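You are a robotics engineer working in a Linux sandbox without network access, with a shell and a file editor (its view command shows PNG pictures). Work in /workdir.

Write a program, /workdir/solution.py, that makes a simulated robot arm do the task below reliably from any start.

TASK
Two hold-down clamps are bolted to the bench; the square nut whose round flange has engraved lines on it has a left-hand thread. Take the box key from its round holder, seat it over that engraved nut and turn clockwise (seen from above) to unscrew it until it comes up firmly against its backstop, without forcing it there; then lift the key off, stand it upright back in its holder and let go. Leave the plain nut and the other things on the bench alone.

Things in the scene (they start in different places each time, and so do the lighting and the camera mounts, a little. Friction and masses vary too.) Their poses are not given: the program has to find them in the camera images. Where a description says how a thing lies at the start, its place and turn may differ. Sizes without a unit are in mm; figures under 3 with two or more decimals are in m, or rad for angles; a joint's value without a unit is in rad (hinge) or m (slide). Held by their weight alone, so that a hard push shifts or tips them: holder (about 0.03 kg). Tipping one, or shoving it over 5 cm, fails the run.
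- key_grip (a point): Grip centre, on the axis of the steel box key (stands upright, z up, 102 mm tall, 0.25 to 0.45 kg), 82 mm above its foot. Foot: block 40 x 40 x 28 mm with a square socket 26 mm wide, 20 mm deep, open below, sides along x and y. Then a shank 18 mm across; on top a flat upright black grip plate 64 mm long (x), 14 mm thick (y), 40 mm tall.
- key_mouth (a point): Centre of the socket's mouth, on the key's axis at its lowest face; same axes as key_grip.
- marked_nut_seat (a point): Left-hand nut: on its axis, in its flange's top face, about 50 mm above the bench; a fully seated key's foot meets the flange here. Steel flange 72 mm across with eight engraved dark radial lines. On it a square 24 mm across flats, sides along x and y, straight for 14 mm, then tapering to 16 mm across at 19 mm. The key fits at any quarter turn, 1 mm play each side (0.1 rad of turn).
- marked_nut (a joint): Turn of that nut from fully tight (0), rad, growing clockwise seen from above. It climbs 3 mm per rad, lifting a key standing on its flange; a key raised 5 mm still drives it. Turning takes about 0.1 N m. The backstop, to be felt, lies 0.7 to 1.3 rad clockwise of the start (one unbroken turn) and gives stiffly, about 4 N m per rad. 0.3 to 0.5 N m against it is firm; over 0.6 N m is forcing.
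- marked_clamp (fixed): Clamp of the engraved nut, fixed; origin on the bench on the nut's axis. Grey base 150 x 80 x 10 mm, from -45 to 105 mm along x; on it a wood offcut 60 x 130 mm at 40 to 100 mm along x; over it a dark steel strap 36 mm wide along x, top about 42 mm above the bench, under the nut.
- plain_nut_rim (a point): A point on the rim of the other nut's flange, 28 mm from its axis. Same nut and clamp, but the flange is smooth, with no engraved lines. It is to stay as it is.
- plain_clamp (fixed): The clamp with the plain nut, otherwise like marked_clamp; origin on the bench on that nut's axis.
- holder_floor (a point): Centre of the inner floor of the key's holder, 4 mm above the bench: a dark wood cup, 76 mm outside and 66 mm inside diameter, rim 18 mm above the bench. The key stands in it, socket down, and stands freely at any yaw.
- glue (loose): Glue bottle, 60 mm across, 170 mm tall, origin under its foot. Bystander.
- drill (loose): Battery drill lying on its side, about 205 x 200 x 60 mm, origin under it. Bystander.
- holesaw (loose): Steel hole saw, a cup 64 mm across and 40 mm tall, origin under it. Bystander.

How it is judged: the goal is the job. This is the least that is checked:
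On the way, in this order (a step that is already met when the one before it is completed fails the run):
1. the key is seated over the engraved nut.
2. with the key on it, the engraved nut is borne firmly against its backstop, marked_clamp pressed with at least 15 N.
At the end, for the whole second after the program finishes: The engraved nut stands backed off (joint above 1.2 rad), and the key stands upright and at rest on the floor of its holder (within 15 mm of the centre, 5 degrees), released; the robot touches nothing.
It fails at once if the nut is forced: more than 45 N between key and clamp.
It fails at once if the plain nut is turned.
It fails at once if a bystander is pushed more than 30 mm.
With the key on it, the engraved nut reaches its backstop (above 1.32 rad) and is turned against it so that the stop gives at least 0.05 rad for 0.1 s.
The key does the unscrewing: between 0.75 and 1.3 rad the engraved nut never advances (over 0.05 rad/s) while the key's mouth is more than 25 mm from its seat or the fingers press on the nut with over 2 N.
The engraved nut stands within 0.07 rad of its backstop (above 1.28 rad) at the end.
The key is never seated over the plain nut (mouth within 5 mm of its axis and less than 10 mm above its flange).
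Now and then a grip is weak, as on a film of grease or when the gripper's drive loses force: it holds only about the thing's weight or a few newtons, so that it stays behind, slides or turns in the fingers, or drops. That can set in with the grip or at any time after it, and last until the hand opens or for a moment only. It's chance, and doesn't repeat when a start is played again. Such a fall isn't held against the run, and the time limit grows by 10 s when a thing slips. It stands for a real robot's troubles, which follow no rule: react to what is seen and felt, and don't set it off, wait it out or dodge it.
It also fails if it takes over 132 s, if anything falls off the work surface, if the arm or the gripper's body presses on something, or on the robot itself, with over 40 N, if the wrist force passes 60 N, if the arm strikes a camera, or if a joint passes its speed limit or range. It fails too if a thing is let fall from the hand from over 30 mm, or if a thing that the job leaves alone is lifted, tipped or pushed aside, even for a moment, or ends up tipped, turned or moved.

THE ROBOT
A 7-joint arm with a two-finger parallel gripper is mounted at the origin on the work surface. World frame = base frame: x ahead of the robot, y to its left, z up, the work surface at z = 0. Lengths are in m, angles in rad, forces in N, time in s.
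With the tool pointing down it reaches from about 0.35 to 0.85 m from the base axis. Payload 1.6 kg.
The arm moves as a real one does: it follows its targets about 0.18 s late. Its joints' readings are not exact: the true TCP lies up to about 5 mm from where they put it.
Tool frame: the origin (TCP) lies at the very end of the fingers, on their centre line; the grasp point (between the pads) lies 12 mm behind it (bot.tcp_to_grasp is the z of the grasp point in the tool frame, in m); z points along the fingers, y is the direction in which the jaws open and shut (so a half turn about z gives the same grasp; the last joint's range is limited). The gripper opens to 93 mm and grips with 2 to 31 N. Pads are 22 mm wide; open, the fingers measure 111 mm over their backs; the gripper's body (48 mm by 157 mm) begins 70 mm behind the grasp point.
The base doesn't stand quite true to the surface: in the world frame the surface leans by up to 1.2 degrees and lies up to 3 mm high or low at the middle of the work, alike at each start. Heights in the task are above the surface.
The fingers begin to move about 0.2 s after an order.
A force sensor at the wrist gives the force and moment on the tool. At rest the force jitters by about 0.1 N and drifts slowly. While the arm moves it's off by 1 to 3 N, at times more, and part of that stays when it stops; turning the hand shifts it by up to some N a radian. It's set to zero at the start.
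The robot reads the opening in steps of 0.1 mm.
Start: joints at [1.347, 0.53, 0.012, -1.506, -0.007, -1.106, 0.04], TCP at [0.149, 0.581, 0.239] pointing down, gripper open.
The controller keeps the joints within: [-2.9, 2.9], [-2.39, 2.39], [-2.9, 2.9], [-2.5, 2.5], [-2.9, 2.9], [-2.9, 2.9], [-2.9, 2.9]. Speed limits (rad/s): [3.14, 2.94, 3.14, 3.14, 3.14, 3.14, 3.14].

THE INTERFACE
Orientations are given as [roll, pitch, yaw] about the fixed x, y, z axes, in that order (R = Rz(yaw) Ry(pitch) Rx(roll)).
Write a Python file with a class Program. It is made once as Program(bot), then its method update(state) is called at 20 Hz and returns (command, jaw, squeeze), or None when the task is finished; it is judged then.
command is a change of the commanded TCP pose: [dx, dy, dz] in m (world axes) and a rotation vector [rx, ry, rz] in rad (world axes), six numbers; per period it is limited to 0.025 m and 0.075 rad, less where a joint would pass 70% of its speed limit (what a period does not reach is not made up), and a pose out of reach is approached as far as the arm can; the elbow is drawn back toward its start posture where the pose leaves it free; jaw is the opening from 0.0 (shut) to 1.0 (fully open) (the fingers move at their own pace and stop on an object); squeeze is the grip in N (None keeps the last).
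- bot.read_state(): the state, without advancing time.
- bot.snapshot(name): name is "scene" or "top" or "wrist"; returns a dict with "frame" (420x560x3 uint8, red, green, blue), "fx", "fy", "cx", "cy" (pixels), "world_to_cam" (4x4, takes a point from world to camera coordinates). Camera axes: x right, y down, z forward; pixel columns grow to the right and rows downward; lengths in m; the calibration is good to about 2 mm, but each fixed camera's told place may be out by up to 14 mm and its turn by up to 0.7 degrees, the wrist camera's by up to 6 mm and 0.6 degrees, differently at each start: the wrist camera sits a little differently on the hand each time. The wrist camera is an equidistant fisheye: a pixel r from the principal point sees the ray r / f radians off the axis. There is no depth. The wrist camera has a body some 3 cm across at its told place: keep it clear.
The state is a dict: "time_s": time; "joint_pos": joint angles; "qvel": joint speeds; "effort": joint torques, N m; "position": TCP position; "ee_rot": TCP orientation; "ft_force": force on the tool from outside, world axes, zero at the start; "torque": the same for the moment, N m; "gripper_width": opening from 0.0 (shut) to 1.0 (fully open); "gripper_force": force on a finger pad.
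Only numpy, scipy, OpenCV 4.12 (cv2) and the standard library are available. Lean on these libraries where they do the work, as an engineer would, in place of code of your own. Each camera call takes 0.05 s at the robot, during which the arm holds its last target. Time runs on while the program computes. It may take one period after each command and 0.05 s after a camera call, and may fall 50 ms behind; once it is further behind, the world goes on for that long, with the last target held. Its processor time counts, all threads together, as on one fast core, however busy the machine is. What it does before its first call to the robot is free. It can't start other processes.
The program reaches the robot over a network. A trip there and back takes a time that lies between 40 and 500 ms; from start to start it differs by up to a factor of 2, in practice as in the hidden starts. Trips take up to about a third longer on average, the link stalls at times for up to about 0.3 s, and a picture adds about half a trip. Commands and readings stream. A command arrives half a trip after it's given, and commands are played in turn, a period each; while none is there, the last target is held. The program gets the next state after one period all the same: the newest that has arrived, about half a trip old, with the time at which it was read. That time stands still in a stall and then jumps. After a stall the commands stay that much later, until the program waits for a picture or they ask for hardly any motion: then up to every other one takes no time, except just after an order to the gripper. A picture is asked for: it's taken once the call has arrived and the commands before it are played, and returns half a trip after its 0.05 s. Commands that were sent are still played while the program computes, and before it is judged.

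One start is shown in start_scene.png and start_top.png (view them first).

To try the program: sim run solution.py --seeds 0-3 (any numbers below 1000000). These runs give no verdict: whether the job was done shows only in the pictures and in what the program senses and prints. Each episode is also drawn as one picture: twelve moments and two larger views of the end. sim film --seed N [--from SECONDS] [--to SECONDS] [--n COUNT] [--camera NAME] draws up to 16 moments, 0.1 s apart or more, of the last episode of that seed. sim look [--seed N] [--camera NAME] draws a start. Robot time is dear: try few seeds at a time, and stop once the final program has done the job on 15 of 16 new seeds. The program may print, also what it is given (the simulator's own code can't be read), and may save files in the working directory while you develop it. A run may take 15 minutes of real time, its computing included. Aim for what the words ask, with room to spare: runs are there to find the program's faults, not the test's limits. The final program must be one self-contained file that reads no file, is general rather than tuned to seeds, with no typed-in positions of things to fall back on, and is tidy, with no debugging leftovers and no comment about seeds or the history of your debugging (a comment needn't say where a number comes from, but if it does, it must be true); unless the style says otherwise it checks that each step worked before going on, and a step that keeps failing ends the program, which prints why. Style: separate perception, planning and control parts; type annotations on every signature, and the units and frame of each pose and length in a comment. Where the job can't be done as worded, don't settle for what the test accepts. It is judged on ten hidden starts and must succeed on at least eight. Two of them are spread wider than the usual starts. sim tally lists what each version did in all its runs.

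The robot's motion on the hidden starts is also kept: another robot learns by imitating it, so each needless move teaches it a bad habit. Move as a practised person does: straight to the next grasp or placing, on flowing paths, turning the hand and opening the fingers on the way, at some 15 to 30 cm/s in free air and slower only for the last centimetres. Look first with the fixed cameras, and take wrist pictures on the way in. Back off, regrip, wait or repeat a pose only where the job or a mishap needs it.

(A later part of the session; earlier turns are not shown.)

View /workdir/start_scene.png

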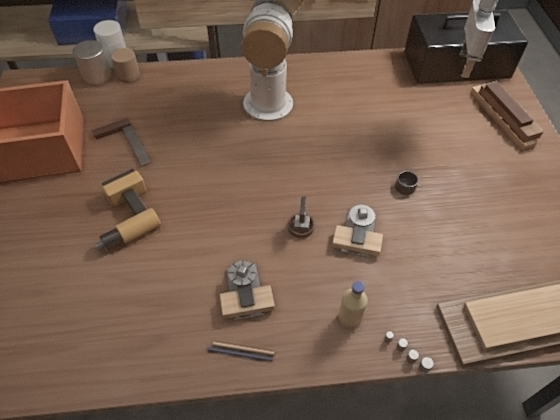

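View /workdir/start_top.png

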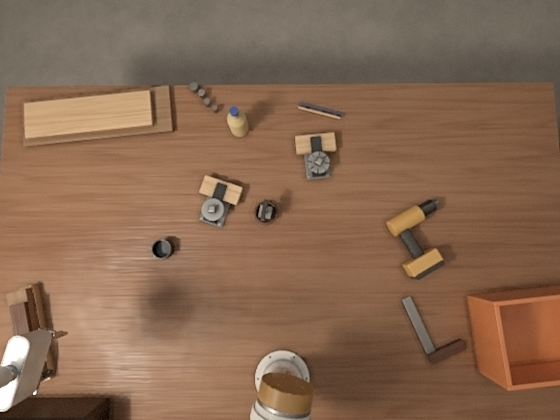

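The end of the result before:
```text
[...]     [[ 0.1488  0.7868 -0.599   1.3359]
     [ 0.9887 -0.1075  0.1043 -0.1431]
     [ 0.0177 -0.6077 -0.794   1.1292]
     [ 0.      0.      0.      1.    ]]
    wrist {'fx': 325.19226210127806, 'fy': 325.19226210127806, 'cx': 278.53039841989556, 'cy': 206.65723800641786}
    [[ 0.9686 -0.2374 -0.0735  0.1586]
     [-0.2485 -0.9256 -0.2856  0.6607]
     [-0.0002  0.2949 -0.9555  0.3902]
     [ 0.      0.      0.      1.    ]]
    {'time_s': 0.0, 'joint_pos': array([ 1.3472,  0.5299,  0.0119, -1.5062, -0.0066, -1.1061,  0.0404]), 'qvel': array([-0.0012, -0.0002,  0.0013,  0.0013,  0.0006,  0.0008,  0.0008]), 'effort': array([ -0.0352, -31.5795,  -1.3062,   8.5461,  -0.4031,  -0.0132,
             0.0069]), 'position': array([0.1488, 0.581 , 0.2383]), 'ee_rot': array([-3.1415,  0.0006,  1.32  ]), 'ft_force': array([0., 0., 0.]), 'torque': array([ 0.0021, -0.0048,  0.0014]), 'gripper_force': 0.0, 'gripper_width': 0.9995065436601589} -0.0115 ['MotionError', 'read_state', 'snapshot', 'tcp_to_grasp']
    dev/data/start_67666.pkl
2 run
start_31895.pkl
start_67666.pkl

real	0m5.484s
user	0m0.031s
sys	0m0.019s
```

```bash
cd /workdir; mv dev/data/start_31895.pkl dev/data/s0.pkl; mv dev/data/start_67666.pkl dev/data/s1.pkl; cat > dev/grab.py <<'E'
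import pickle
class Program:
    def __init__(s,bot):
        d={n:bot.snapshot(n) for n in('top','scene')}
        pickle.dump(d,open('dev/data/last.pkl','wb'))
    def update(s,st): return None
E
for s in $(seq 2 15); do sim run dev/grab.py --seeds $s | head -1; mv dev/data/last.pkl dev/data/s$s.pkl; done
python3 -c "
import cv2,numpy as np,pickle
a=[pickle.load(open(f'dev/data/s{i}.pkl','rb'))['top']['frame'][70:340,100:480,::-1] for i in range(16)]
cv2.imwrite('/tmp/m.png',np.vstack([np.hstack(a[i*4:i*4+4]) for i in range(4)]))"
```

View /tmp/m.png

```text
seed 2: ran (2.25 s)
seed 3: ran (2.93 s)
seed 4: ran (2.62 s)
seed 5: ran (2.81 s)
seed 6: ran (2.49 s)
seed 7: ran (2.28 s)
seed 8: ran (2.78 s)
seed 9: ran (2.63 s)
seed 10: ran (2.58 s)
seed 11: ran (2.91 s)
seed 12: ran (2.92 s)
seed 13: ran (2.48 s)
seed 14: ran (2.89 s)
seed 15: ran (2.58 s)
```

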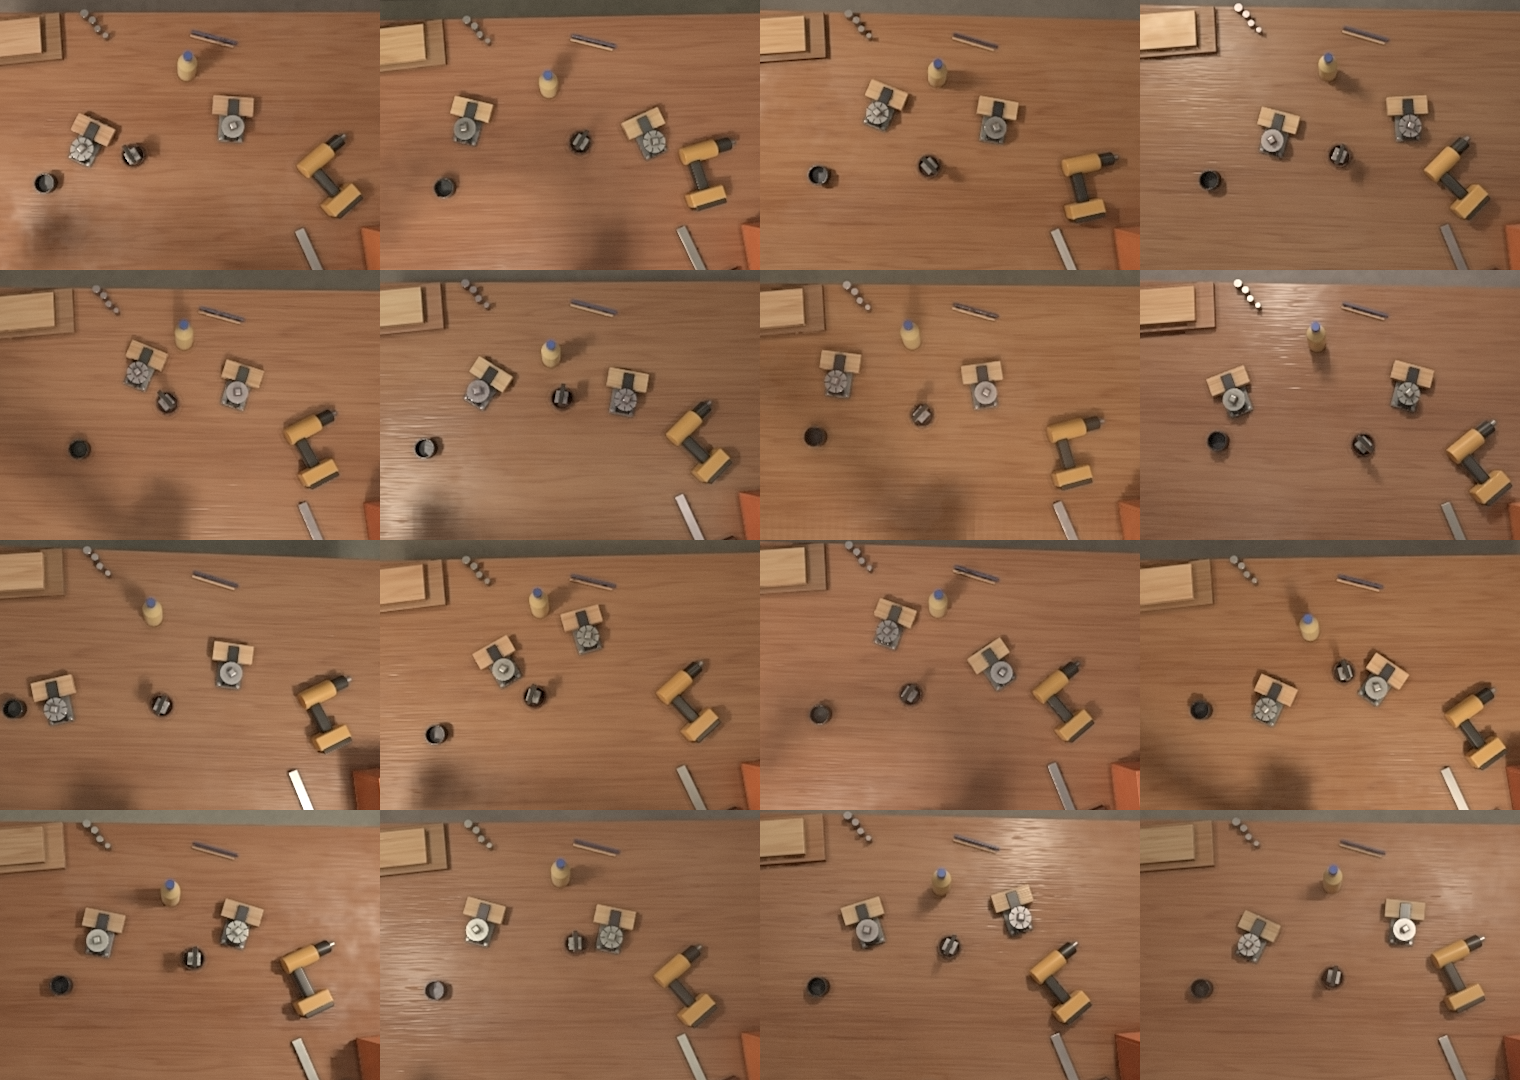

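```bash
cd /workdir; python3 -c "
import cv2,numpy as np,pickle
a=[pickle.load(open(f'dev/data/s{i}.pkl','rb'))['scene']['frame'][110:380,90:470,::-1] for i in range(16)]
cv2.imwrite('/tmp/m.png',np.vstack([np.hstack(a[i*4:i*4+4]) for i in range(4)]))
a=[cv2.resize(pickle.load(open(f'dev/data/s{i}.pkl','rb'))[c]['frame'][y:y+130,150:400,::-1],None,fx=3,fy=3,interpolation=cv2.INTER_CUBIC) for i in (0,13,14) for c,y in (('top',130),('scene',170))]
cv2.imwrite('/tmp/m2.png',np.vstack([np.hstack(a[i*2:i*2+2]) for i in range(3)]))"
```

View /tmp/m.png

View /tmp/m2.png

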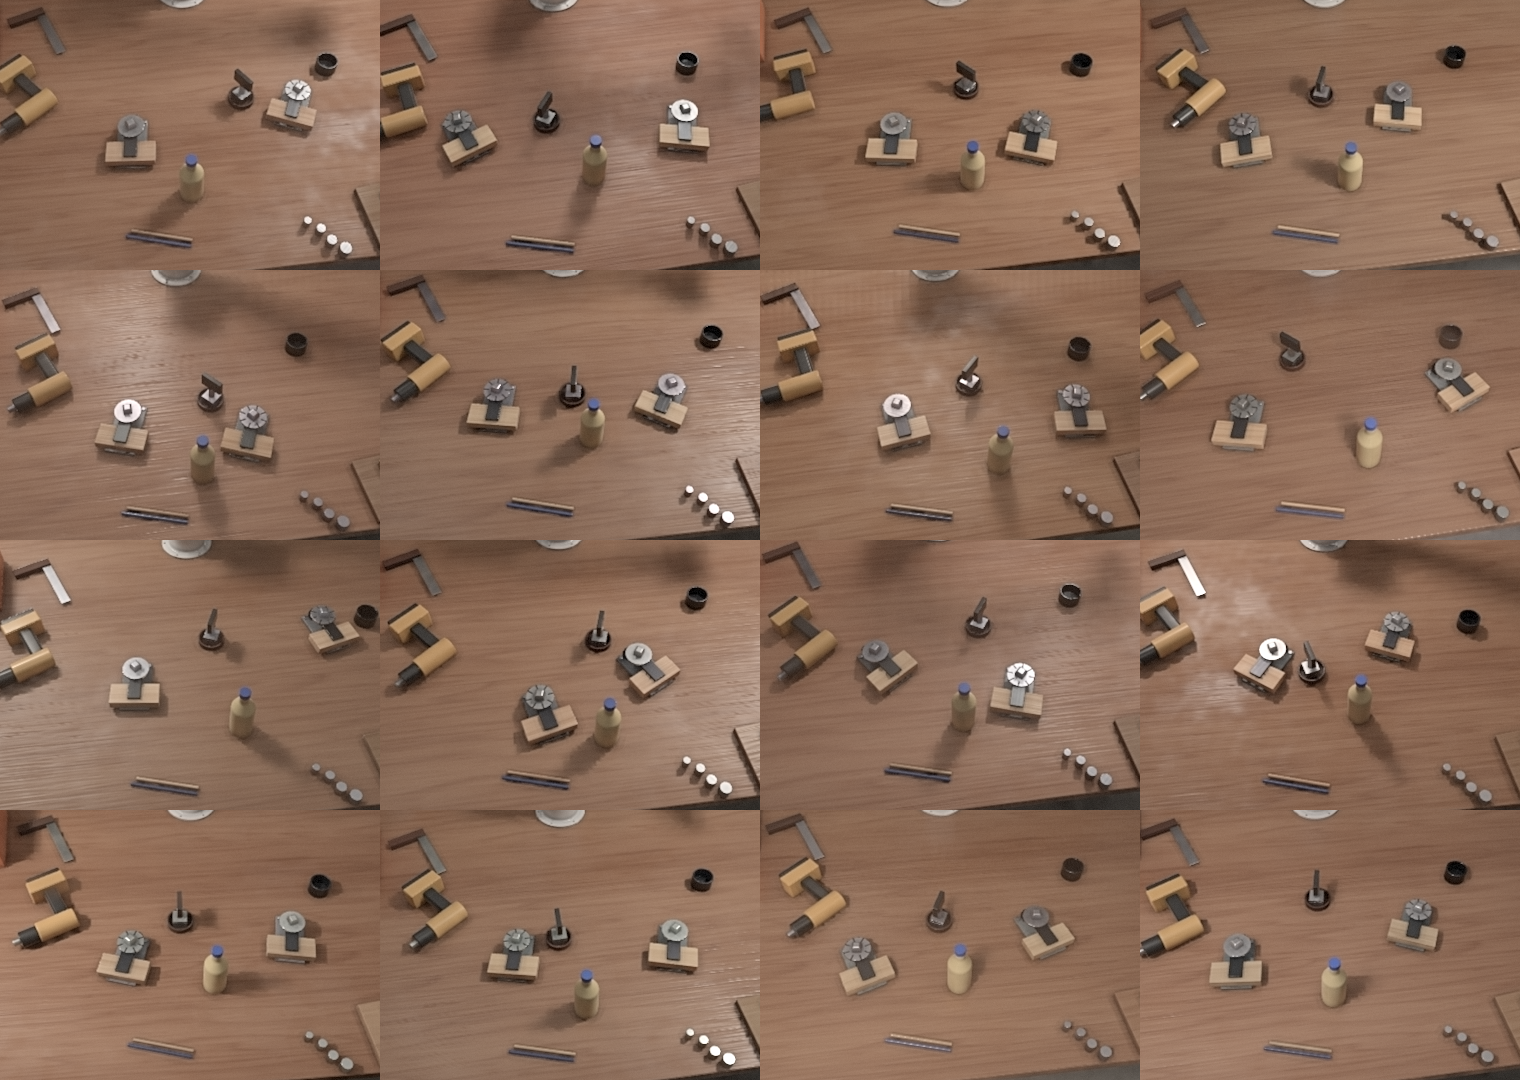

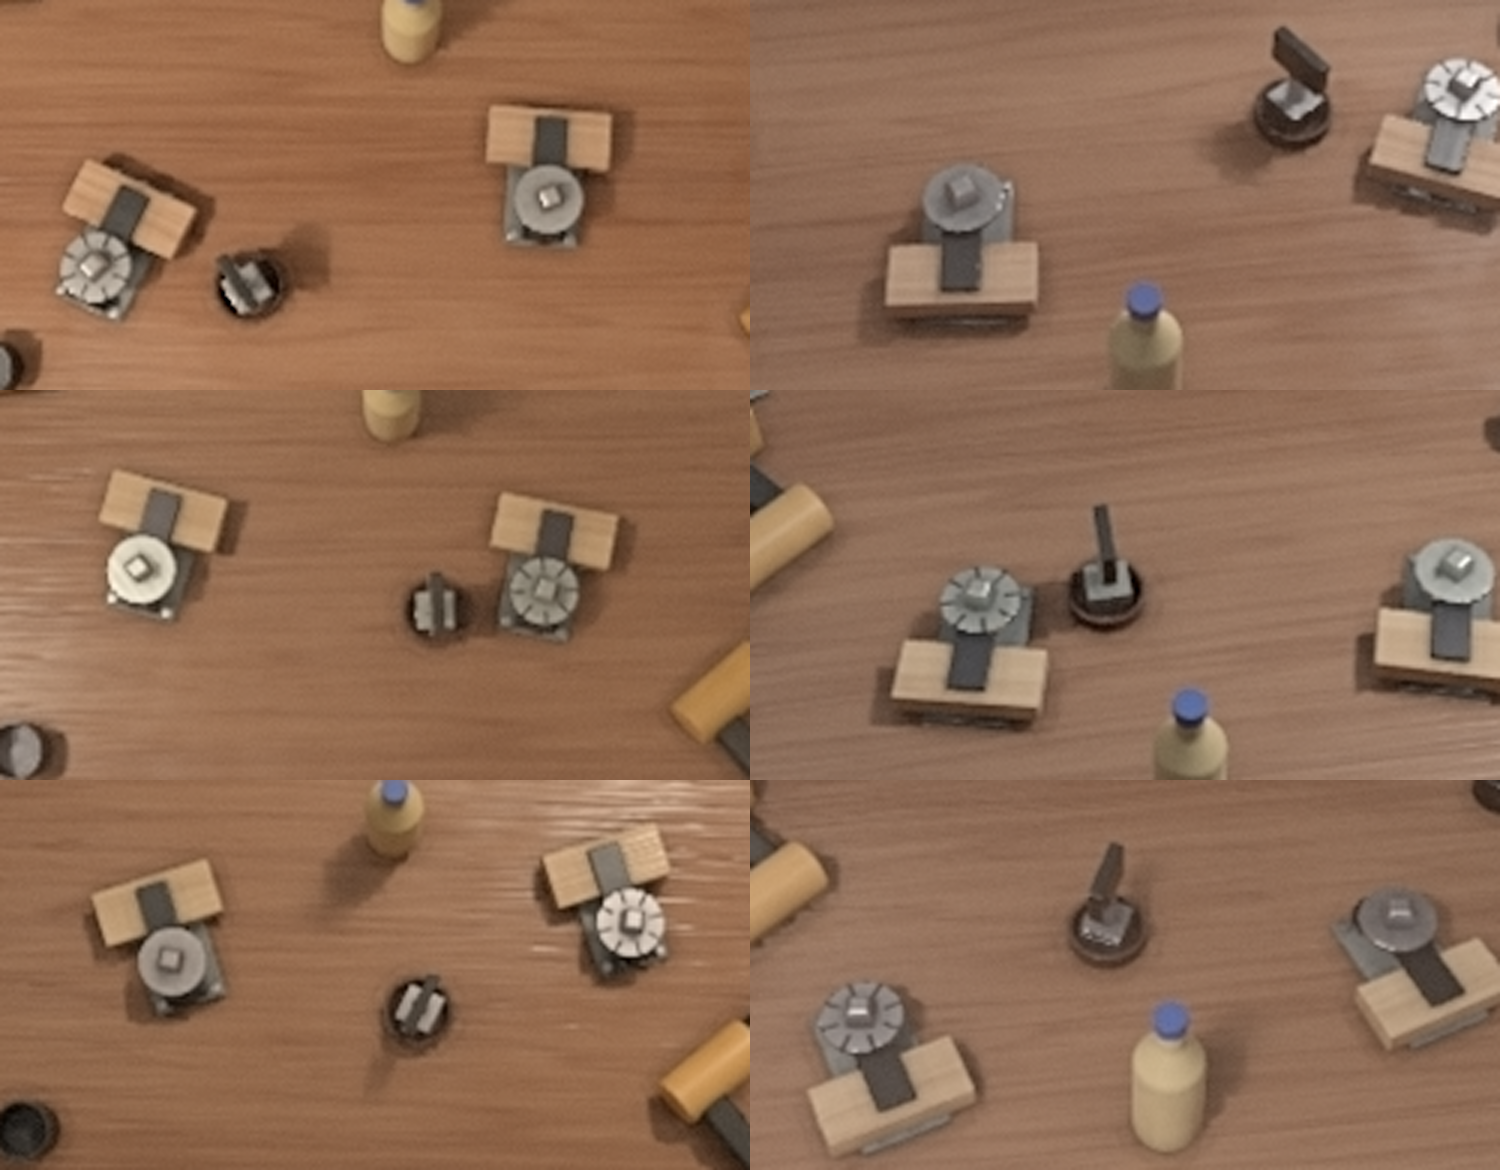

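```bash
cd /workdir; python3 -c "
import cv2,numpy as np,pickle
from scipy.spatial.transform import Rotation as R
a=[]
for i in (0,1):
    d=pickle.load(open(f'dev/data/s{i}.pkl','rb'));w=d['wrist'];s=d['state']
    T=np.eye(4);T[:3,:3]=R.from_euler('xyz',s['ee_rot']).as_matrix();T[:3,3]=s['position']
    M=w['world_to_cam']@T;print(np.linalg.inv(M).round(4))
    im=cv2.resize(w['frame'][220:400,100:460,::-1],None,fx=4,fy=4,interpolation=cv2.INTER_CUBIC)
    for y in(-.0465,.0465):
      for x in(-.011,.011):
        for z in(0,-.023):
            p=(M@[x,y,z,1])[:3];r=np.hypot(*p[:2]);uv=p[:2]/r*np.arctan2(r,p[2])*w['fx']+[w['cx'],w['cy']]
            cv2.circle(im,tuple(((uv-[100,220]+.5)*4).astype(int)),3,(0,255,0),-1)
    a.append(im)
cv2.imwrite('/tmp/m.png',np.vstack(a))"
```

View /tmp/m.png

```text
[[-4.000e-04 -9.557e-01 -2.944e-01  7.950e-02]
 [ 1.000e+00 -3.000e-04 -2.000e-04 -1.030e-02]
 [ 1.000e-04 -2.944e-01  9.557e-01 -1.520e-01]
 [ 0.000e+00  0.000e+00  0.000e+00  1.000e+00]]
[[-4.000e-04 -9.557e-01 -2.944e-01  7.950e-02]
 [ 1.000e+00 -3.000e-04 -2.000e-04 -1.030e-02]
 [ 1.000e-04 -2.944e-01  9.557e-01 -1.520e-01]
 [ 0.000e+00  0.000e+00  0.000e+00  1.000e+00]]
```

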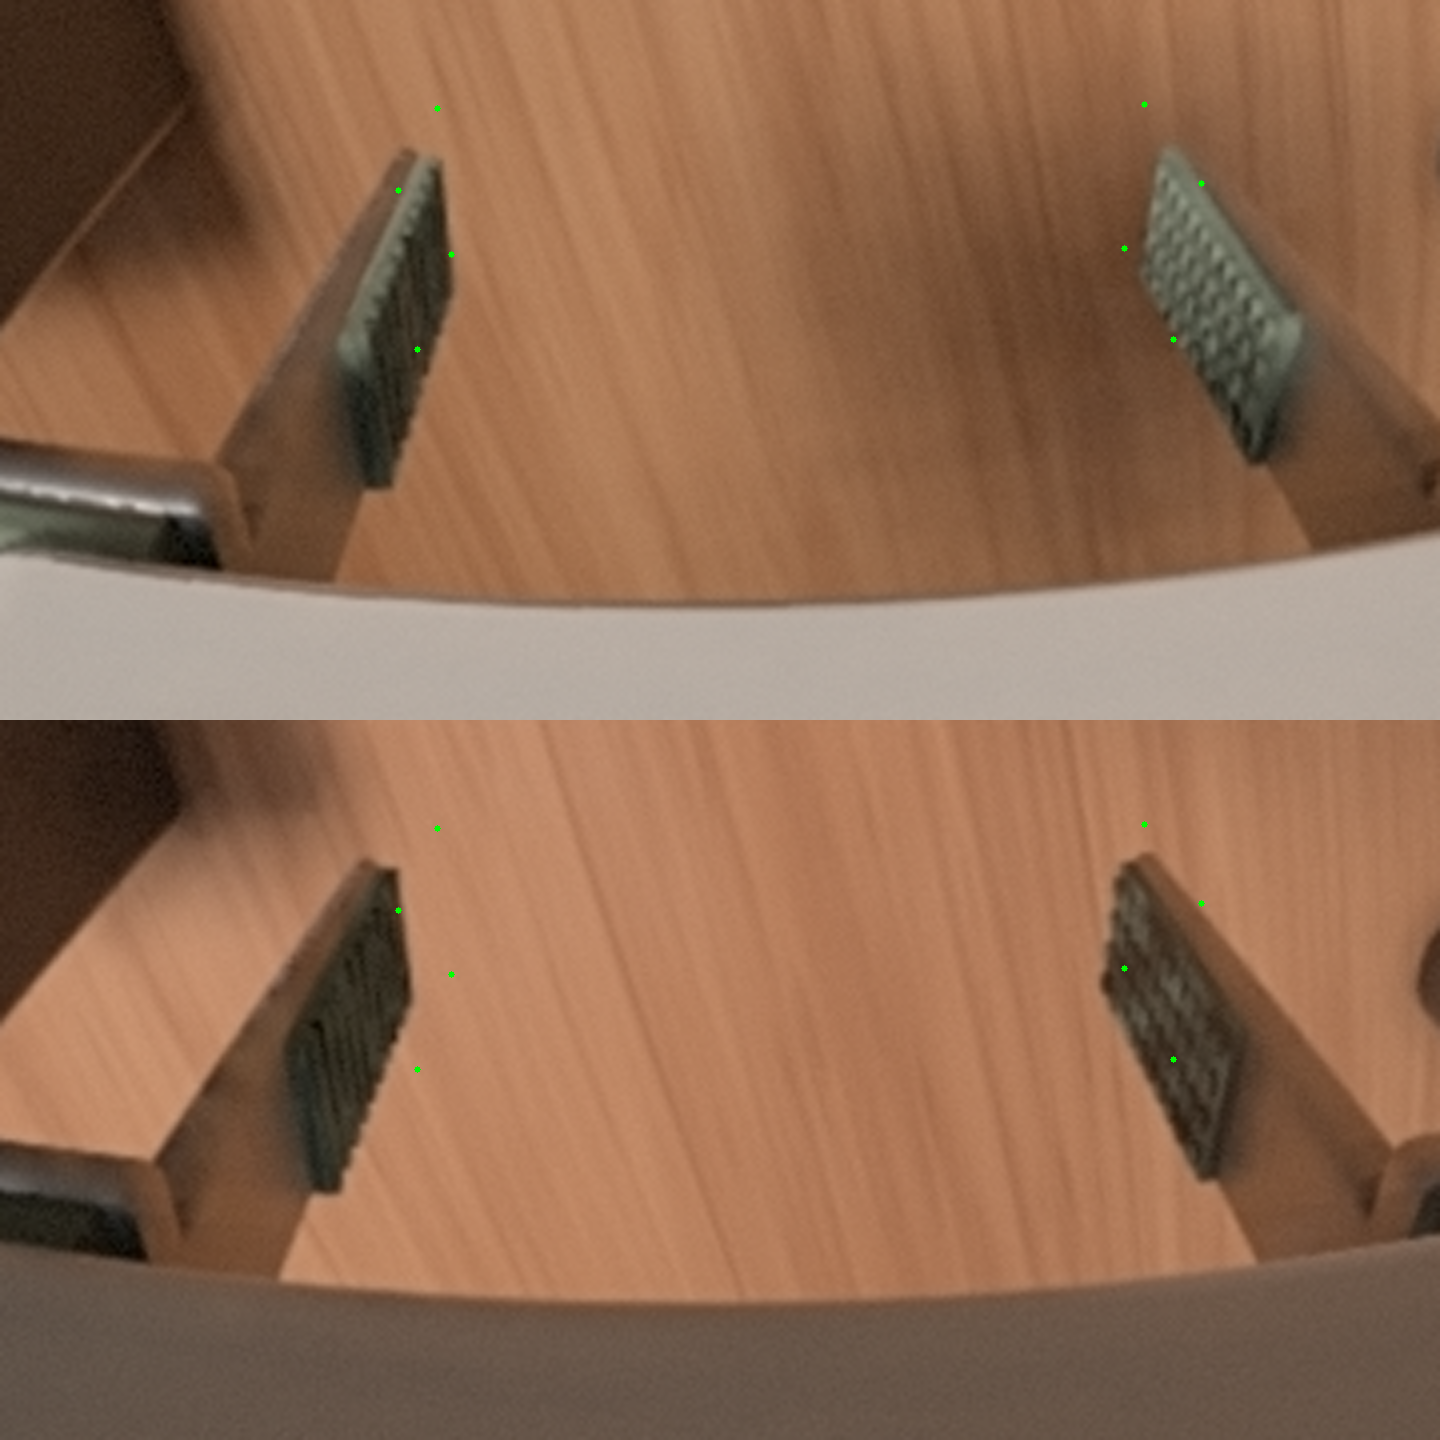

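```bash
cd /workdir; cat > dev/p1.py <<'E'
from __future__ import annotations
from dataclasses import dataclass, replace
import cv2, numpy as np
from scipy import ndimage
from scipy.spatial.transform import Rotation
Array=np.ndarray
cv2.setNumThreads(1)
def pose(p,yaw=0.0):
    T=np.eye(4);c,s=np.cos(yaw),np.sin(yaw);T[:2,:2]=[[c,-s],[s,c]];T[:3,3]=p;return T
def apply(T,p): return p@T[:3,:3].T+T[:3,3]
@dataclass
class View:
    image:Array; f:Array; c:Array; w2c:Array; fisheye:bool
    @staticmethod
    def of(s,fisheye=False):
        return View(s['frame'].astype(np.float32),np.array([s['fx'],s['fy']]),np.array([s['cx'],s['cy']]),np.array(s['world_to_cam']),fisheye)
    def project(s,p):
        q=apply(s.w2c,np.asarray(p,float))
        if not s.fisheye: return q[...,:2]/q[...,2:]*s.f+s.c
        r=np.hypot(q[...,0],q[...,1])[...,None]+1e-12
        return q[...,:2]/r*np.arctan2(r,q[...,2:])*s.f+s.c
    def at(s,uv):
        flat=uv.reshape(-1,uv.shape[-2],2).astype(np.float32)
        return cv2.remap(s.image,flat,None,cv2.INTER_LINEAR,borderMode=cv2.BORDER_REPLICATE).reshape(*uv.shape[:-1],3)
    def colours(s,p): return s.at(s.project(p))
    @property
    def eye(s): return np.linalg.inv(s.w2c)[:3,3]
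def grid(c,half,step):
    a=np.arange(-half,half+step/2,step)
    return np.stack(np.meshgrid(a,a,[0.],indexing='ij'),-1)[:,:,0]+c
def ring(r,z,n=24,phase=0.):
    a=phase+np.arange(n)*2*np.pi/n
    return np.stack([r*np.cos(a),r*np.sin(a),np.full(n,z)],-1)
def box(x,y,z0,z1): return np.array([[i*x/2,j*y/2,z] for z in(z0,z1) for i,j in((1,1),(-1,1),(-1,-1),(1,-1))])
def cyl(r,z0,z1): return np.vstack([ring(r,z0),ring(r,z1)])
def warmth(rgb): return (rgb[...,0]-rgb[...,2])/(rgb.sum(-1)+90)
def blobs(top):
    step=.004
    g=grid(np.array([.5,0,.04]),.6,step)[80:250]
    w=warmth(top.colours(g))
    cold=np.clip(1-w/np.median(w),0,1)
    s=cv2.GaussianBlur(cold,None,.02/step)-cv2.GaussianBlur(cold,None,.06/step)
    r=np.hypot(g[...,0],g[...,1])
    pk=(s==ndimage.maximum_filter(s,13))&(s>.15)&(r>.3)&(r<.9)
    return g[pk],s[pk]
def spokes(view,guess,half,step):
    cs=grid(guess,half,step).reshape(-1,3)
    n=48
    pts=cs[:,None,None]+np.stack([ring(r,0,n) for r in(.024,.030)])
    col=view.colours(pts)
    v=np.log(col.mean(-1).mean(1)+10)
    F=np.fft.rfft(v,axis=1)/n
    P=np.abs(F[:,1:])**2
    sc=(P[:,7]+P[:,15])/(P.sum(1)+1e-4)
    i=sc.argmax()
    return sc[i],cs[i],-np.angle(-F[i,8])/8
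PARTS=[(cyl(.038,-.004,.014),(45,32,28)),(box(.04,.04,.0,.028),(55,50,48)),(box(.04,.04,.028,.028),(120,118,112)),(cyl(.009,.028,.062),(55,50,48)),(box(.064,.014,.062,.102),(48,44,42))]
def key_scores(view,guess,yaws,reach):
    c=np.round(view.project(guess+[0,0,.04])).astype(int)
    H=30
    patch=cv2.getRectSubPix(view.image,(2*(H+reach)+1,)*2,(float(c[0]),float(c[1])))
    bg=np.median(patch.reshape(-1,3),0)
    out=[]
    for y in yaws:
        t=np.zeros((2*H+1,2*H+1,3),np.uint8);t[:]=bg
        m=np.zeros(t.shape[:2],np.uint8)
        for v,col in PARTS:
            h=cv2.convexHull(np.round((view.project(apply(pose(guess,y),v))-c+H)*16).astype(np.int32))
            cv2.fillConvexPoly(t,h,col,cv2.LINE_8,4);cv2.fillConvexPoly(m,h,1,cv2.LINE_8,4)
        m=cv2.dilate(m,np.ones((7,7)))
        t=cv2.GaussianBlur(t.astype(np.float32),None,.7)
        r=cv2.matchTemplate(patch,t,cv2.TM_CCOEFF_NORMED,mask=m)
        _,s,_,loc=cv2.minMaxLoc(r)
        out.append((s,*(np.array(loc)-reach)))
    return np.array(out)
def lift(view,uv,z):
    d=np.append((uv-view.c)/view.f,1)@view.w2c[:3,:3];e=view.eye
    return e+d*(z-e[2])/d[2]
def survey(top,scene,v=False):
    B,S=blobs(top);N=[];K=[]
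    yaws=np.arange(-6,6)*np.pi/12
    for b,s in zip(B,S):
        a=spokes(top,np.array([*b[:2],.05]),.021,.0015);c=spokes(scene,a[1],.04,.002)
        g=np.array([*b[:2],.004])
        k1=key_scores(top,g,yaws,5);k2=key_scores(scene,g,yaws,14)
        i=(k1[:,0]+k2[:,0]).argmax()
        p1=lift(top,top.project(g)+k1[i,1:],.004);p2=lift(scene,scene.project(g)+k2[i,1:],.004)
        N.append((a[0]+c[0],(a[1]+c[1])/2,a[2]));K.append((k1[i,0]+k2[i,0],(p1+p2)/2,yaws[i]))
        if v:print('  ',b[:2].round(3),'%.2f | spokes %.2f %.2f  ang %.2f %.2f'%(s,a[0],c[0],a[2],c[2]),((c[1]-a[1])[:2]*1e3).round(),'| key %.2f %.2f yaw %.2f'%(k1[i,0],k2[i,0],yaws[i]),((p2-p1)[:2]*1e3).round())
    return max(N,key=lambda x:x[0]),max(K,key=lambda x:x[0])
if __name__=='__main__':
    import pickle,time
    for i in range(16):
        d=pickle.load(open(f'dev/data/s{i}.pkl','rb'));t=time.time();print(i)
        survey(View.of(d['top']),View.of(d['scene']),True)
    print(time.time()-t)
E
python3 dev/p1.py
```

```text
0
   [ 0.22  -0.396] 0.32 | spokes 0.11 0.13  ang 0.39 -0.37 [14.  2.] | key 0.35 0.22 yaw 0.26 [-46.   6.]
   [ 0.396 -0.48 ] 0.32 | spokes 0.06 0.12  ang -0.13 -0.11 [-30. -34.] | key 0.55 0.27 yaw 0.52 [-49. -13.]
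   [0.408 0.404] 0.35 | spokes 0.04 0.15  ang 0.07 -0.17 [24.  6.] | key 0.65 0.52 yaw 0.00 [-39.  10.]
   [0.492 0.128] 0.34 | spokes 0.15 0.09  ang 0.15 -0.18 [18.  6.] | key 0.62 0.74 yaw 0.52 [-33.   6.]
   [0.512 0.28 ] 0.41 | spokes 0.72 0.65  ang 0.37 0.39 [-36.  10.] | key 0.28 0.29 yaw 1.05 [ 46. -16.]
   [ 0.528 -0.524] 0.23 | spokes 0.04 0.04  ang 0.14 -0.35 [40. 38.] | key 0.42 0.30 yaw -0.79 [10. 42.]
   [ 0.576 -0.188] 0.44 | spokes 0.05 0.10  ang -0.27 -0.02 [-22. -16.] | key 0.08 0.38 yaw 0.00 [-14.   3.]
   [ 0.808 -0.052] 0.33 | spokes 0.08 0.13  ang -0.13 -0.35 [34. -2.] | key 0.21 0.22 yaw 0.52 [-16. -15.]
1
   [ 0.22  -0.376] 0.25 | spokes 0.16 0.11  ang -0.38 -0.31 [ -8. -26.] | key 0.27 0.34 yaw 0.26 [ 17. -14.]
   [0.38  0.372] 0.43 | spokes 0.05 0.17  ang 0.29 -0.23 [-32. -10.] | key 0.62 0.41 yaw -0.52 [  5. -11.]
   [ 0.4  -0.44] 0.31 | spokes 0.14 0.08  ang 0.25 0.25 [ 28. -38.] | key 0.48 0.23 yaw 0.26 [-46. -17.]
   [ 0.5   -0.532] 0.23 | spokes 0.03 0.05  ang 0.26 0.30 [14. 16.] | key 0.34 0.34 yaw 0.52 [  3. -10.]
   [ 0.508 -0.292] 0.44 | spokes 0.80 0.65  ang -0.28 -0.27 [ 26. -18.] | key 0.14 0.29 yaw -0.26 [  7. -21.]
   [ 0.516 -0.068] 0.35 | spokes 0.27 0.15  ang -0.18 0.27 [12. 24.] | key 0.81 0.78 yaw -0.52 [ 19. -16.]
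   [0.56 0.3 ] 0.44 | spokes 0.11 0.12  ang 0.30 -0.00 [-22.  32.] | key 0.26 0.22 yaw -1.57 [ -8. -22.]
   [0.736 0.036] 0.35 | spokes 0.06 0.22  ang 0.17 -0.39 [16. 36.] | key 0.21 0.43 yaw 0.79 [-15. -11.]
   [ 0.844 -0.148] 0.17 | spokes 0.20 0.18  ang 0.12 -0.27 [ 30. -20.] | key 0.18 0.19 yaw 1.31 [ 27. -25.]
2
   [ 0.22 -0.4 ] 0.31 | spokes 0.10 0.15  ang -0.39 0.00 [ 20. -20.] | key 0.29 0.26 yaw 0.26 [-6. 26.]
   [ 0.392 -0.476] 0.32 | spokes 0.09 0.09  ang 0.19 0.24 [14.  2.] | key 0.40 0.25 yaw 0.52 [-47.  14.]
   [0.424 0.368] 0.43 | spokes 0.06 0.11  ang -0.04 -0.17 [-30.  26.] | key 0.62 0.46 yaw -0.52 [-28.  12.]
   [0.46  0.012] 0.35 | spokes 0.25 0.14  ang 0.36 -0.19 [40. 34.] | key 0.75 0.74 yaw 0.79 [-14.  11.]
   [ 0.492 -0.58 ] 0.22 | spokes 0.04 0.09  ang 0.19 0.27 [-20. -30.] | key 0.33 0.40 yaw 0.52 [-16.  28.]
   [ 0.58  -0.196] 0.42 | spokes 0.09 0.13  ang -0.36 -0.15 [-40.  32.] | key 0.26 0.26 yaw -0.79 [-11.   7.]
   [0.62 0.18] 0.40 | spokes 0.63 0.72  ang 0.37 0.38 [-18.  10.] | key 0.14 0.38 yaw -0.52 [-27.  21.]
   [0.624 0.6  ] 0.16 | spokes 0.07 0.15  ang 0.12 0.33 [24. 32.] | key 0.04 0.18 yaw 1.05 [-26.   6.]
   [ 0.796 -0.012] 0.33 | spokes 0.09 0.08  ang -0.06 -0.02 [40.  4.] | key 0.19 0.24 yaw 1.05 [ 7. -2.]
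3
   [ 0.22  -0.412] 0.26 | spokes 0.12 0.08  ang -0.39 -0.01 [ 40. -24.] | key 0.31 0.28 yaw 0.00 [-18.  -6.]
   [0.376 0.348] 0.39 | spokes 0.06 0.13  ang 0.10 0.04 [-32.  22.] | key 0.63 0.43 yaw -0.52 [2. 2.]
   [ 0.38  -0.432] 0.30 | spokes 0.07 0.06  ang 0.02 -0.03 [  8. -26.] | key 0.42 0.32 yaw 0.26 [-23.   3.]
   [ 0.468 -0.068] 0.33 | spokes 0.26 0.14  ang 0.03 -0.09 [ -4. -22.] | key 0.65 0.73 yaw -0.26 [4. 6.]
   [0.508 0.144] 0.37 | spokes 0.07 0.10  ang 0.13 -0.36 [-26.   8.] | key 0.16 0.26 yaw 1.05 [ 2. 17.]
   [ 0.512 -0.464] 0.24 | spokes 0.09 0.09  ang 0.19 0.03 [38. 38.] | key 0.43 0.30 yaw -0.52 [-52. -12.]
   [ 0.564 -0.288] 0.41 | spokes 0.68 0.68  ang 0.05 0.05 [ 6. 10.] | key 0.20 0.29 yaw -0.52 [22. 11.]
   [ 0.788 -0.024] 0.30 | spokes 0.15 0.07  ang -0.39 -0.03 [32. 30.] | key 0.19 0.31 yaw 0.79 [-42. -16.]
4
   [ 0.22  -0.388] 0.22 | spokes 0.13 0.12  ang 0.37 -0.38 [ 26. -16.] | key 0.28 0.28 yaw 0.52 [5. 9.]
   [ 0.392 -0.404] 0.31 | spokes 0.05 0.05  ang 0.17 0.08 [  0. -28.] | key 0.48 0.29 yaw -1.05 [ -5. -11.]
   [0.404 0.32 ] 0.40 | spokes 0.04 0.09  ang 0.09 0.12 [ 26. -14.] | key 0.47 0.40 yaw -0.79 [-23.   5.]
   [ 0.512 -0.476] 0.22 | spokes 0.04 0.08  ang -0.23 -0.30 [-36. -40.] | key 0.49 0.31 yaw -1.05 [21. 15.]
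   [0.552 0.04 ] 0.31 | spokes 0.15 0.10  ang 0.37 -0.16 [24. -8.] | key 0.77 0.68 yaw 0.79 [-10.   1.]
   [ 0.584 -0.184] 0.43 | spokes 0.07 0.13  ang -0.35 -0.24 [14. 14.] | key 0.21 0.16 yaw -0.79 [66. 19.]
   [0.648 0.132] 0.42 | spokes 0.82 0.76  ang 0.23 0.24 [-10.   2.] | key 0.20 0.32 yaw -0.26 [-1.  1.]
   [ 0.812 -0.012] 0.33 | spokes 0.05 0.04  ang 0.00 -0.14 [38. -2.] | key 0.16 0.42 yaw -0.79 [-50. -10.]
   [ 0.844 -0.164] 0.15 | spokes 0.17 0.14  ang -0.30 0.11 [30. 22.] | key 0.18 0.18 yaw 0.79 [ 33. -12.]
5
   [ 0.22  -0.392] 0.29 | spokes 0.08 0.06  ang -0.39 0.34 [18. 24.] | key 0.25 0.21 yaw 0.26 [-22. -15.]
   [ 0.388 -0.448] 0.32 | spokes 0.06 0.07  ang -0.02 0.16 [16. 40.] | key 0.53 0.30 yaw 0.52 [-17. -34.]
   [0.408 0.408] 0.30 | spokes 0.07 0.07  ang -0.21 -0.32 [-30.  40.] | key 0.64 0.48 yaw -0.52 [-19.  -3.]
   [ 0.516 -0.484] 0.24 | spokes 0.05 0.08  ang -0.33 0.26 [ 22. -34.] | key 0.41 0.30 yaw -0.79 [38. 26.]
   [ 0.548 -0.224] 0.44 | spokes 0.76 0.82  ang -0.16 -0.14 [  2. -10.] | key 0.28 0.27 yaw -0.52 [ 14. -14.]
   [ 0.564 -0.028] 0.34 | spokes 0.13 0.14  ang 0.17 -0.13 [-40. -18.] | key 0.74 0.71 yaw -0.26 [-1. -8.]
   [0.584 0.232] 0.42 | spokes 0.09 0.09  ang 0.10 0.34 [-30.  10.] | key 0.30 0.21 yaw 1.05 [-34. -12.]
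   [0.732 0.004] 0.34 | spokes 0.11 0.05  ang 0.07 -0.32 [ -8. -26.] | key 0.18 0.35 yaw 0.79 [-5. -4.]
   [ 0.848 -0.18 ] 0.17 | spokes 0.18 0.14  ang 0.11 0.06 [  2. -22.] | key 0.18 0.22 yaw 0.79 [-30.  39.]
   [ 0.884 -0.096] 0.18 | spokes 0.20 0.15  ang -0.30 -0.33 [12. 26.] | key 0.17 0.25 yaw 1.31 [ 5. -0.]
6
   [ 0.22  -0.408] 0.26 | spokes 0.09 0.09  ang 0.39 -0.39 [-36. -34.] | key 0.25 0.28 yaw 0.52 [48. 51.]
   [ 0.4   -0.428] 0.24 | spokes 0.05 0.11  ang 0.34 -0.12 [20. 14.] | key 0.49 0.27 yaw -1.31 [12.  7.]
   [0.444 0.364] 0.25 | spokes 0.06 0.10  ang 0.24 0.06 [14.  2.] | key 0.53 0.39 yaw 0.79 [ 39. -17.]
   [ 0.5   -0.524] 0.16 | spokes 0.03 0.07  ang 0.12 0.21 [-20. -40.] | key 0.48 0.29 yaw -1.05 [33. 39.]
   [0.516 0.032] 0.29 | spokes 0.31 0.12  ang -0.31 -0.05 [-32. -34.] | key 0.73 0.55 yaw -0.79 [7. 1.]
   [ 0.588 -0.172] 0.38 | spokes 0.04 0.18  ang 0.27 0.04 [-34. -40.] | key 0.09 0.22 yaw -0.26 [ 19. -45.]
   [0.616 0.3  ] 0.39 | spokes 0.86 0.68  ang 0.10 0.11 [8. 6.] | key 0.15 0.28 yaw -0.79 [23. 12.]
   [0.808 0.08 ] 0.32 | spokes 0.04 0.13  ang -0.29 -0.27 [ 2. 40.] | key 0.15 0.41 yaw -0.79 [-29.  16.]
7
   [ 0.22  -0.404] 0.29 | spokes 0.11 0.12  ang -0.39 -0.10 [ 34. -12.] | key 0.37 0.18 yaw 0.26 [-65.   9.]
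   [ 0.36  -0.488] 0.32 | spokes 0.06 0.04  ang -0.05 0.38 [-38.  32.] | key 0.39 0.30 yaw 0.52 [-41. -10.]
   [0.416 0.32 ] 0.40 | spokes 0.03 0.08  ang -0.03 0.33 [ -6. -40.] | key 0.59 0.45 yaw -0.52 [-17.  15.]
   [ 0.424 -0.14 ] 0.31 | spokes 0.16 0.08  ang 0.37 -0.28 [ 2. 12.] | key 0.76 0.85 yaw 0.79 [-17.  14.]
   [ 0.492 -0.528] 0.26 | spokes 0.12 0.15  ang 0.23 -0.34 [ 18. -40.] | key 0.33 0.28 yaw -1.05 [18. 49.]
   [0.552 0.268] 0.40 | spokes 0.07 0.11  ang -0.02 -0.08 [  8. -40.] | key 0.16 0.28 yaw -0.79 [ 18. -44.]
   [ 0.584 -0.272] 0.43 | spokes 0.69 0.69  ang -0.35 -0.35 [-14.  12.] | key 0.19 0.31 yaw -0.26 [ -1. -31.]
   [0.808 0.024] 0.27 | spokes 0.22 0.10  ang 0.00 0.22 [40. 20.] | key 0.19 0.28 yaw 0.00 [13. 37.]
8
   [ 0.22  -0.408] 0.36 | spokes 0.10 0.07  ang 0.39 0.39 [-40. -40.] | key 0.13 0.27 yaw 0.52 [51. 44.]
   [ 0.416 -0.492] 0.30 | spokes 0.04 0.04  ang 0.23 -0.29 [ 32. -28.] | key 0.48 0.29 yaw -0.79 [21. 50.]
   [0.428 0.344] 0.46 | spokes 0.78 0.46  ang 0.26 0.26 [20. -6.] | key 0.12 0.27 yaw -0.52 [28. 11.]
   [0.428 0.492] 0.39 | spokes 0.04 0.09  ang 0.17 -0.05 [-10.  36.] | key 0.48 0.32 yaw -0.79 [10. -6.]
   [0.448 0.02 ] 0.34 | spokes 0.13 0.12  ang -0.02 0.23 [  6. -10.] | key 0.68 0.76 yaw -0.26 [23. -3.]
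   [ 0.536 -0.568] 0.21 | spokes 0.05 0.15  ang -0.21 -0.13 [  8. -32.] | key 0.24 0.41 yaw 0.52 [ 4. 44.]
   [ 0.552 -0.196] 0.46 | spokes 0.05 0.08  ang -0.04 -0.22 [-28.  10.] | key 0.16 0.25 yaw -0.26 [41. -9.]
   [0.784 0.064] 0.33 | spokes 0.04 0.04  ang -0.24 0.05 [-6. 10.] | key 0.20 0.42 yaw -0.52 [-30.  -7.]
9
   [ 0.22  -0.396] 0.30 | spokes 0.10 0.12  ang 0.39 0.02 [ 20. -10.] | key 0.29 0.28 yaw 0.26 [-20.  14.]
   [0.384 0.392] 0.35 | spokes 0.05 0.08  ang -0.21 -0.12 [ 32. -40.] | key 0.65 0.49 yaw 0.00 [-31.   4.]
   [ 0.444 -0.412] 0.28 | spokes 0.08 0.13  ang -0.10 -0.12 [2. 4.] | key 0.59 0.28 yaw 0.79 [-36. -11.]
   [0.5   0.072] 0.29 | spokes 0.17 0.11  ang 0.18 0.16 [24. 14.] | key 0.70 0.75 yaw -0.26 [-21.   6.]
   [ 0.572 -0.456] 0.21 | spokes 0.05 0.07  ang -0.03 -0.01 [-36. -38.] | key 0.48 0.29 yaw -0.79 [19. 47.]
   [0.588 0.168] 0.40 | spokes 0.06 0.10  ang -0.19 -0.16 [-40.  12.] | key 0.15 0.35 yaw 0.79 [ 58. -30.]
   [ 0.684 -0.104] 0.41 | spokes 0.82 0.75  ang 0.20 0.21 [-18.   4.] | key 0.25 0.26 yaw -0.52 [-14.  23.]
   [0.844 0.056] 0.30 | spokes 0.11 0.05  ang -0.06 -0.02 [ 36. -32.] | key 0.16 0.29 yaw 0.00 [-58. -11.]
10
   [ 0.22  -0.392] 0.30 | spokes 0.14 0.07  ang 0.38 0.03 [-40.  40.] | key 0.23 0.36 yaw -0.26 [ 7. -2.]
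   [0.388 0.356] 0.30 | spokes 0.05 0.06  ang -0.08 0.05 [-38. -30.] | key 0.61 0.43 yaw -0.52 [-4. 18.]
   [ 0.424 -0.412] 0.30 | spokes 0.10 0.08  ang 0.26 -0.12 [ 10. -12.] | key 0.56 0.25 yaw 0.79 [-8. -4.]
   [0.46  0.072] 0.30 | spokes 0.35 0.12  ang -0.15 0.22 [-12.  -2.] | key 0.78 0.77 yaw -0.52 [ 5. 14.]
   [ 0.532 -0.22 ] 0.46 | spokes 0.07 0.18  ang -0.31 -0.29 [ -6. -30.] | key 0.21 0.27 yaw -0.79 [ 19. -25.]
   [ 0.552 -0.452] 0.22 | spokes 0.04 0.09  ang -0.04 0.31 [-20. -40.] | key 0.48 0.34 yaw -1.05 [28. 35.]
   [0.656 0.148] 0.44 | spokes 0.75 0.68  ang 0.39 -0.37 [ 4. 14.] | key 0.27 0.25 yaw 0.00 [ 16. -27.]
   [ 0.788 -0.016] 0.33 | spokes 0.06 0.06  ang 0.38 0.04 [28. 36.] | key 0.26 0.43 yaw 0.52 [-39.  25.]
11
   [ 0.22 -0.4 ] 0.21 | spokes 0.10 0.10  ang -0.39 0.01 [38. 36.] | key 0.16 0.29 yaw 0.26 [ 54. -20.]
   [ 0.34  -0.488] 0.30 | spokes 0.09 0.06  ang 0.24 -0.23 [26.  8.] | key 0.57 0.25 yaw -1.05 [5. 3.]
   [0.424 0.168] 0.42 | spokes 0.81 0.65  ang -0.38 -0.37 [  4. -12.] | key 0.09 0.38 yaw -0.26 [-12. -12.]
   [0.424 0.388] 0.40 | spokes 0.13 0.12  ang -0.35 -0.17 [ 10. -14.] | key 0.60 0.33 yaw 0.52 [ 36. -39.]
   [ 0.468 -0.536] 0.22 | spokes 0.06 0.10  ang -0.34 -0.01 [-40.   6.] | key 0.40 0.31 yaw 0.52 [-2. -4.]
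   [ 0.488 -0.18 ] 0.40 | spokes 0.07 0.14  ang 0.03 -0.20 [28.  0.] | key 0.04 0.33 yaw 0.00 [57. 29.]
   [ 0.548 -0.08 ] 0.29 | spokes 0.19 0.19  ang -0.12 -0.05 [-40. -36.] | key 0.68 0.51 yaw 0.26 [  2. -11.]
   [0.72  0.036] 0.37 | spokes 0.02 0.13  ang 0.33 -0.27 [  4. -34.] | key 0.23 0.38 yaw -0.79 [-36. -23.]
   [ 0.84  -0.168] 0.16 | spokes 0.19 0.15  ang 0.14 -0.25 [ 14. -12.] | key 0.21 0.18 yaw -1.57 [ -7. -27.]
12
   [ 0.22  -0.384] 0.30 | spokes 0.11 0.14  ang 0.01 -0.02 [ 38. -20.] | key 0.21 0.27 yaw 0.26 [ 6. -4.]
   [0.416 0.364] 0.44 | spokes 0.01 0.18  ang -0.07 0.06 [-4. 20.] | key 0.50 0.41 yaw -0.79 [ 14. -19.]
   [ 0.428 -0.408] 0.33 | spokes 0.07 0.04  ang -0.35 -0.19 [ 8. 38.] | key 0.32 0.32 yaw 0.26 [  8. -32.]
   [ 0.504 -0.06 ] 0.37 | spokes 0.14 0.12  ang 0.38 0.31 [10. -6.] | key 0.66 0.75 yaw 0.00 [13. -9.]
   [ 0.54  -0.484] 0.18 | spokes 0.07 0.07  ang -0.24 -0.34 [-32. -14.] | key 0.30 0.41 yaw 0.52 [11. 28.]
   [0.56 0.24] 0.45 | spokes 0.04 0.07  ang 0.08 0.10 [ -2. -10.] | key 0.09 0.20 yaw 1.05 [28. 23.]
   [ 0.588 -0.196] 0.44 | spokes 0.72 0.82  ang 0.32 0.32 [ 16. -10.] | key 0.20 0.31 yaw -0.52 [25.  8.]
   [0.744 0.016] 0.35 | spokes 0.09 0.04  ang -0.10 0.22 [-16.   6.] | key 0.18 0.30 yaw -0.52 [-4. 15.]
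13
   [ 0.22  -0.396] 0.31 | spokes 0.08 0.12  ang -0.39 0.38 [14.  8.] | key 0.22 0.18 yaw 0.26 [36. 49.]
   [ 0.396 -0.392] 0.25 | spokes 0.07 0.10  ang 0.35 0.32 [ 32. -20.] | key 0.48 0.33 yaw 0.52 [-36. -17.]
   [0.412 0.396] 0.25 | spokes 0.04 0.11  ang -0.28 0.04 [-38.  34.] | key 0.64 0.48 yaw 0.00 [-15. -14.]
   [ 0.524 -0.436] 0.18 | spokes 0.05 0.05  ang 0.39 0.08 [-10. -36.] | key 0.47 0.33 yaw -1.05 [23. 37.]
   [ 0.56  -0.052] 0.27 | spokes 0.17 0.14  ang -0.37 -0.38 [-30.   2.] | key 0.68 0.76 yaw 0.00 [-15.  -6.]
   [ 0.576 -0.168] 0.41 | spokes 0.83 0.82  ang 0.04 0.03 [-12.  -4.] | key 0.15 0.27 yaw -0.79 [-10.  -7.]
   [0.604 0.26 ] 0.38 | spokes 0.06 0.11  ang 0.37 0.02 [22. 40.] | key 0.13 0.30 yaw -0.52 [-26.   2.]
   [ 0.824 -0.008] 0.32 | spokes 0.12 0.13  ang -0.34 -0.08 [ 30. -40.] | key 0.13 0.29 yaw 0.52 [-24.  -7.]
14
   [ 0.22  -0.392] 0.28 | spokes 0.12 0.11  ang -0.37 -0.38 [ 40. -20.] | key 0.26 0.26 yaw 0.26 [45. 46.]
   [0.38  0.376] 0.39 | spokes 0.06 0.08  ang 0.29 -0.09 [ 4. -2.] | key 0.58 0.39 yaw -0.79 [-5.  3.]
   [ 0.396 -0.388] 0.28 | spokes 0.04 0.08  ang -0.03 -0.20 [-34.  20.] | key 0.46 0.25 yaw -1.31 [ 32. -18.]
   [ 0.52  -0.044] 0.33 | spokes 0.23 0.09  ang -0.04 -0.07 [ -6. -10.] | key 0.67 0.78 yaw -0.26 [ 3. -3.]
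   [ 0.524 -0.432] 0.19 | spokes 0.07 0.11  ang 0.30 0.05 [-38. -36.] | key 0.47 0.37 yaw -1.05 [41. 38.]
   [0.564 0.216] 0.41 | spokes 0.09 0.13  ang -0.05 -0.14 [-24. -38.] | key 0.20 0.29 yaw 0.79 [37. 53.]
   [ 0.616 -0.264] 0.39 | spokes 0.86 0.81  ang 0.31 0.31 [2. 0.] | key 0.19 0.31 yaw -0.79 [51. 14.]
   [ 0.764 -0.012] 0.29 | spokes 0.17 0.05  ang 0.35 -0.13 [ -6. -40.] | key 0.20 0.25 yaw -0.79 [-41.  23.]
15
   [ 0.22  -0.396] 0.30 | spokes 0.11 0.07  ang -0.38 -0.12 [36. 30.] | key 0.24 0.22 yaw 0.00 [-46. -18.]
   [0.388 0.384] 0.26 | spokes 0.02 0.12  ang 0.14 -0.05 [-40. -40.] | key 0.57 0.41 yaw -0.52 [0. 2.]
   [ 0.436 -0.04 ] 0.29 | spokes 0.16 0.17  ang 0.23 0.24 [-16.  -6.] | key 0.69 0.74 yaw -0.26 [-0.  3.]
   [ 0.44  -0.428] 0.26 | spokes 0.03 0.05  ang -0.28 -0.23 [-32.  34.] | key 0.44 0.30 yaw -1.05 [ 9. -0.]
   [0.532 0.228] 0.40 | spokes 0.81 0.76  ang -0.22 -0.22 [ 2. -2.] | key 0.13 0.26 yaw 1.05 [ 5. 38.]
   [ 0.592 -0.264] 0.38 | spokes 0.07 0.19  ang -0.35 0.03 [-24.  34.] | key 0.21 0.22 yaw -0.79 [ 16. -27.]
   [ 0.788 -0.036] 0.31 | spokes 0.14 0.06  ang 0.26 0.31 [ -4. -24.] | key 0.19 0.29 yaw -1.31 [-37.  21.]
1.064424753189087
```

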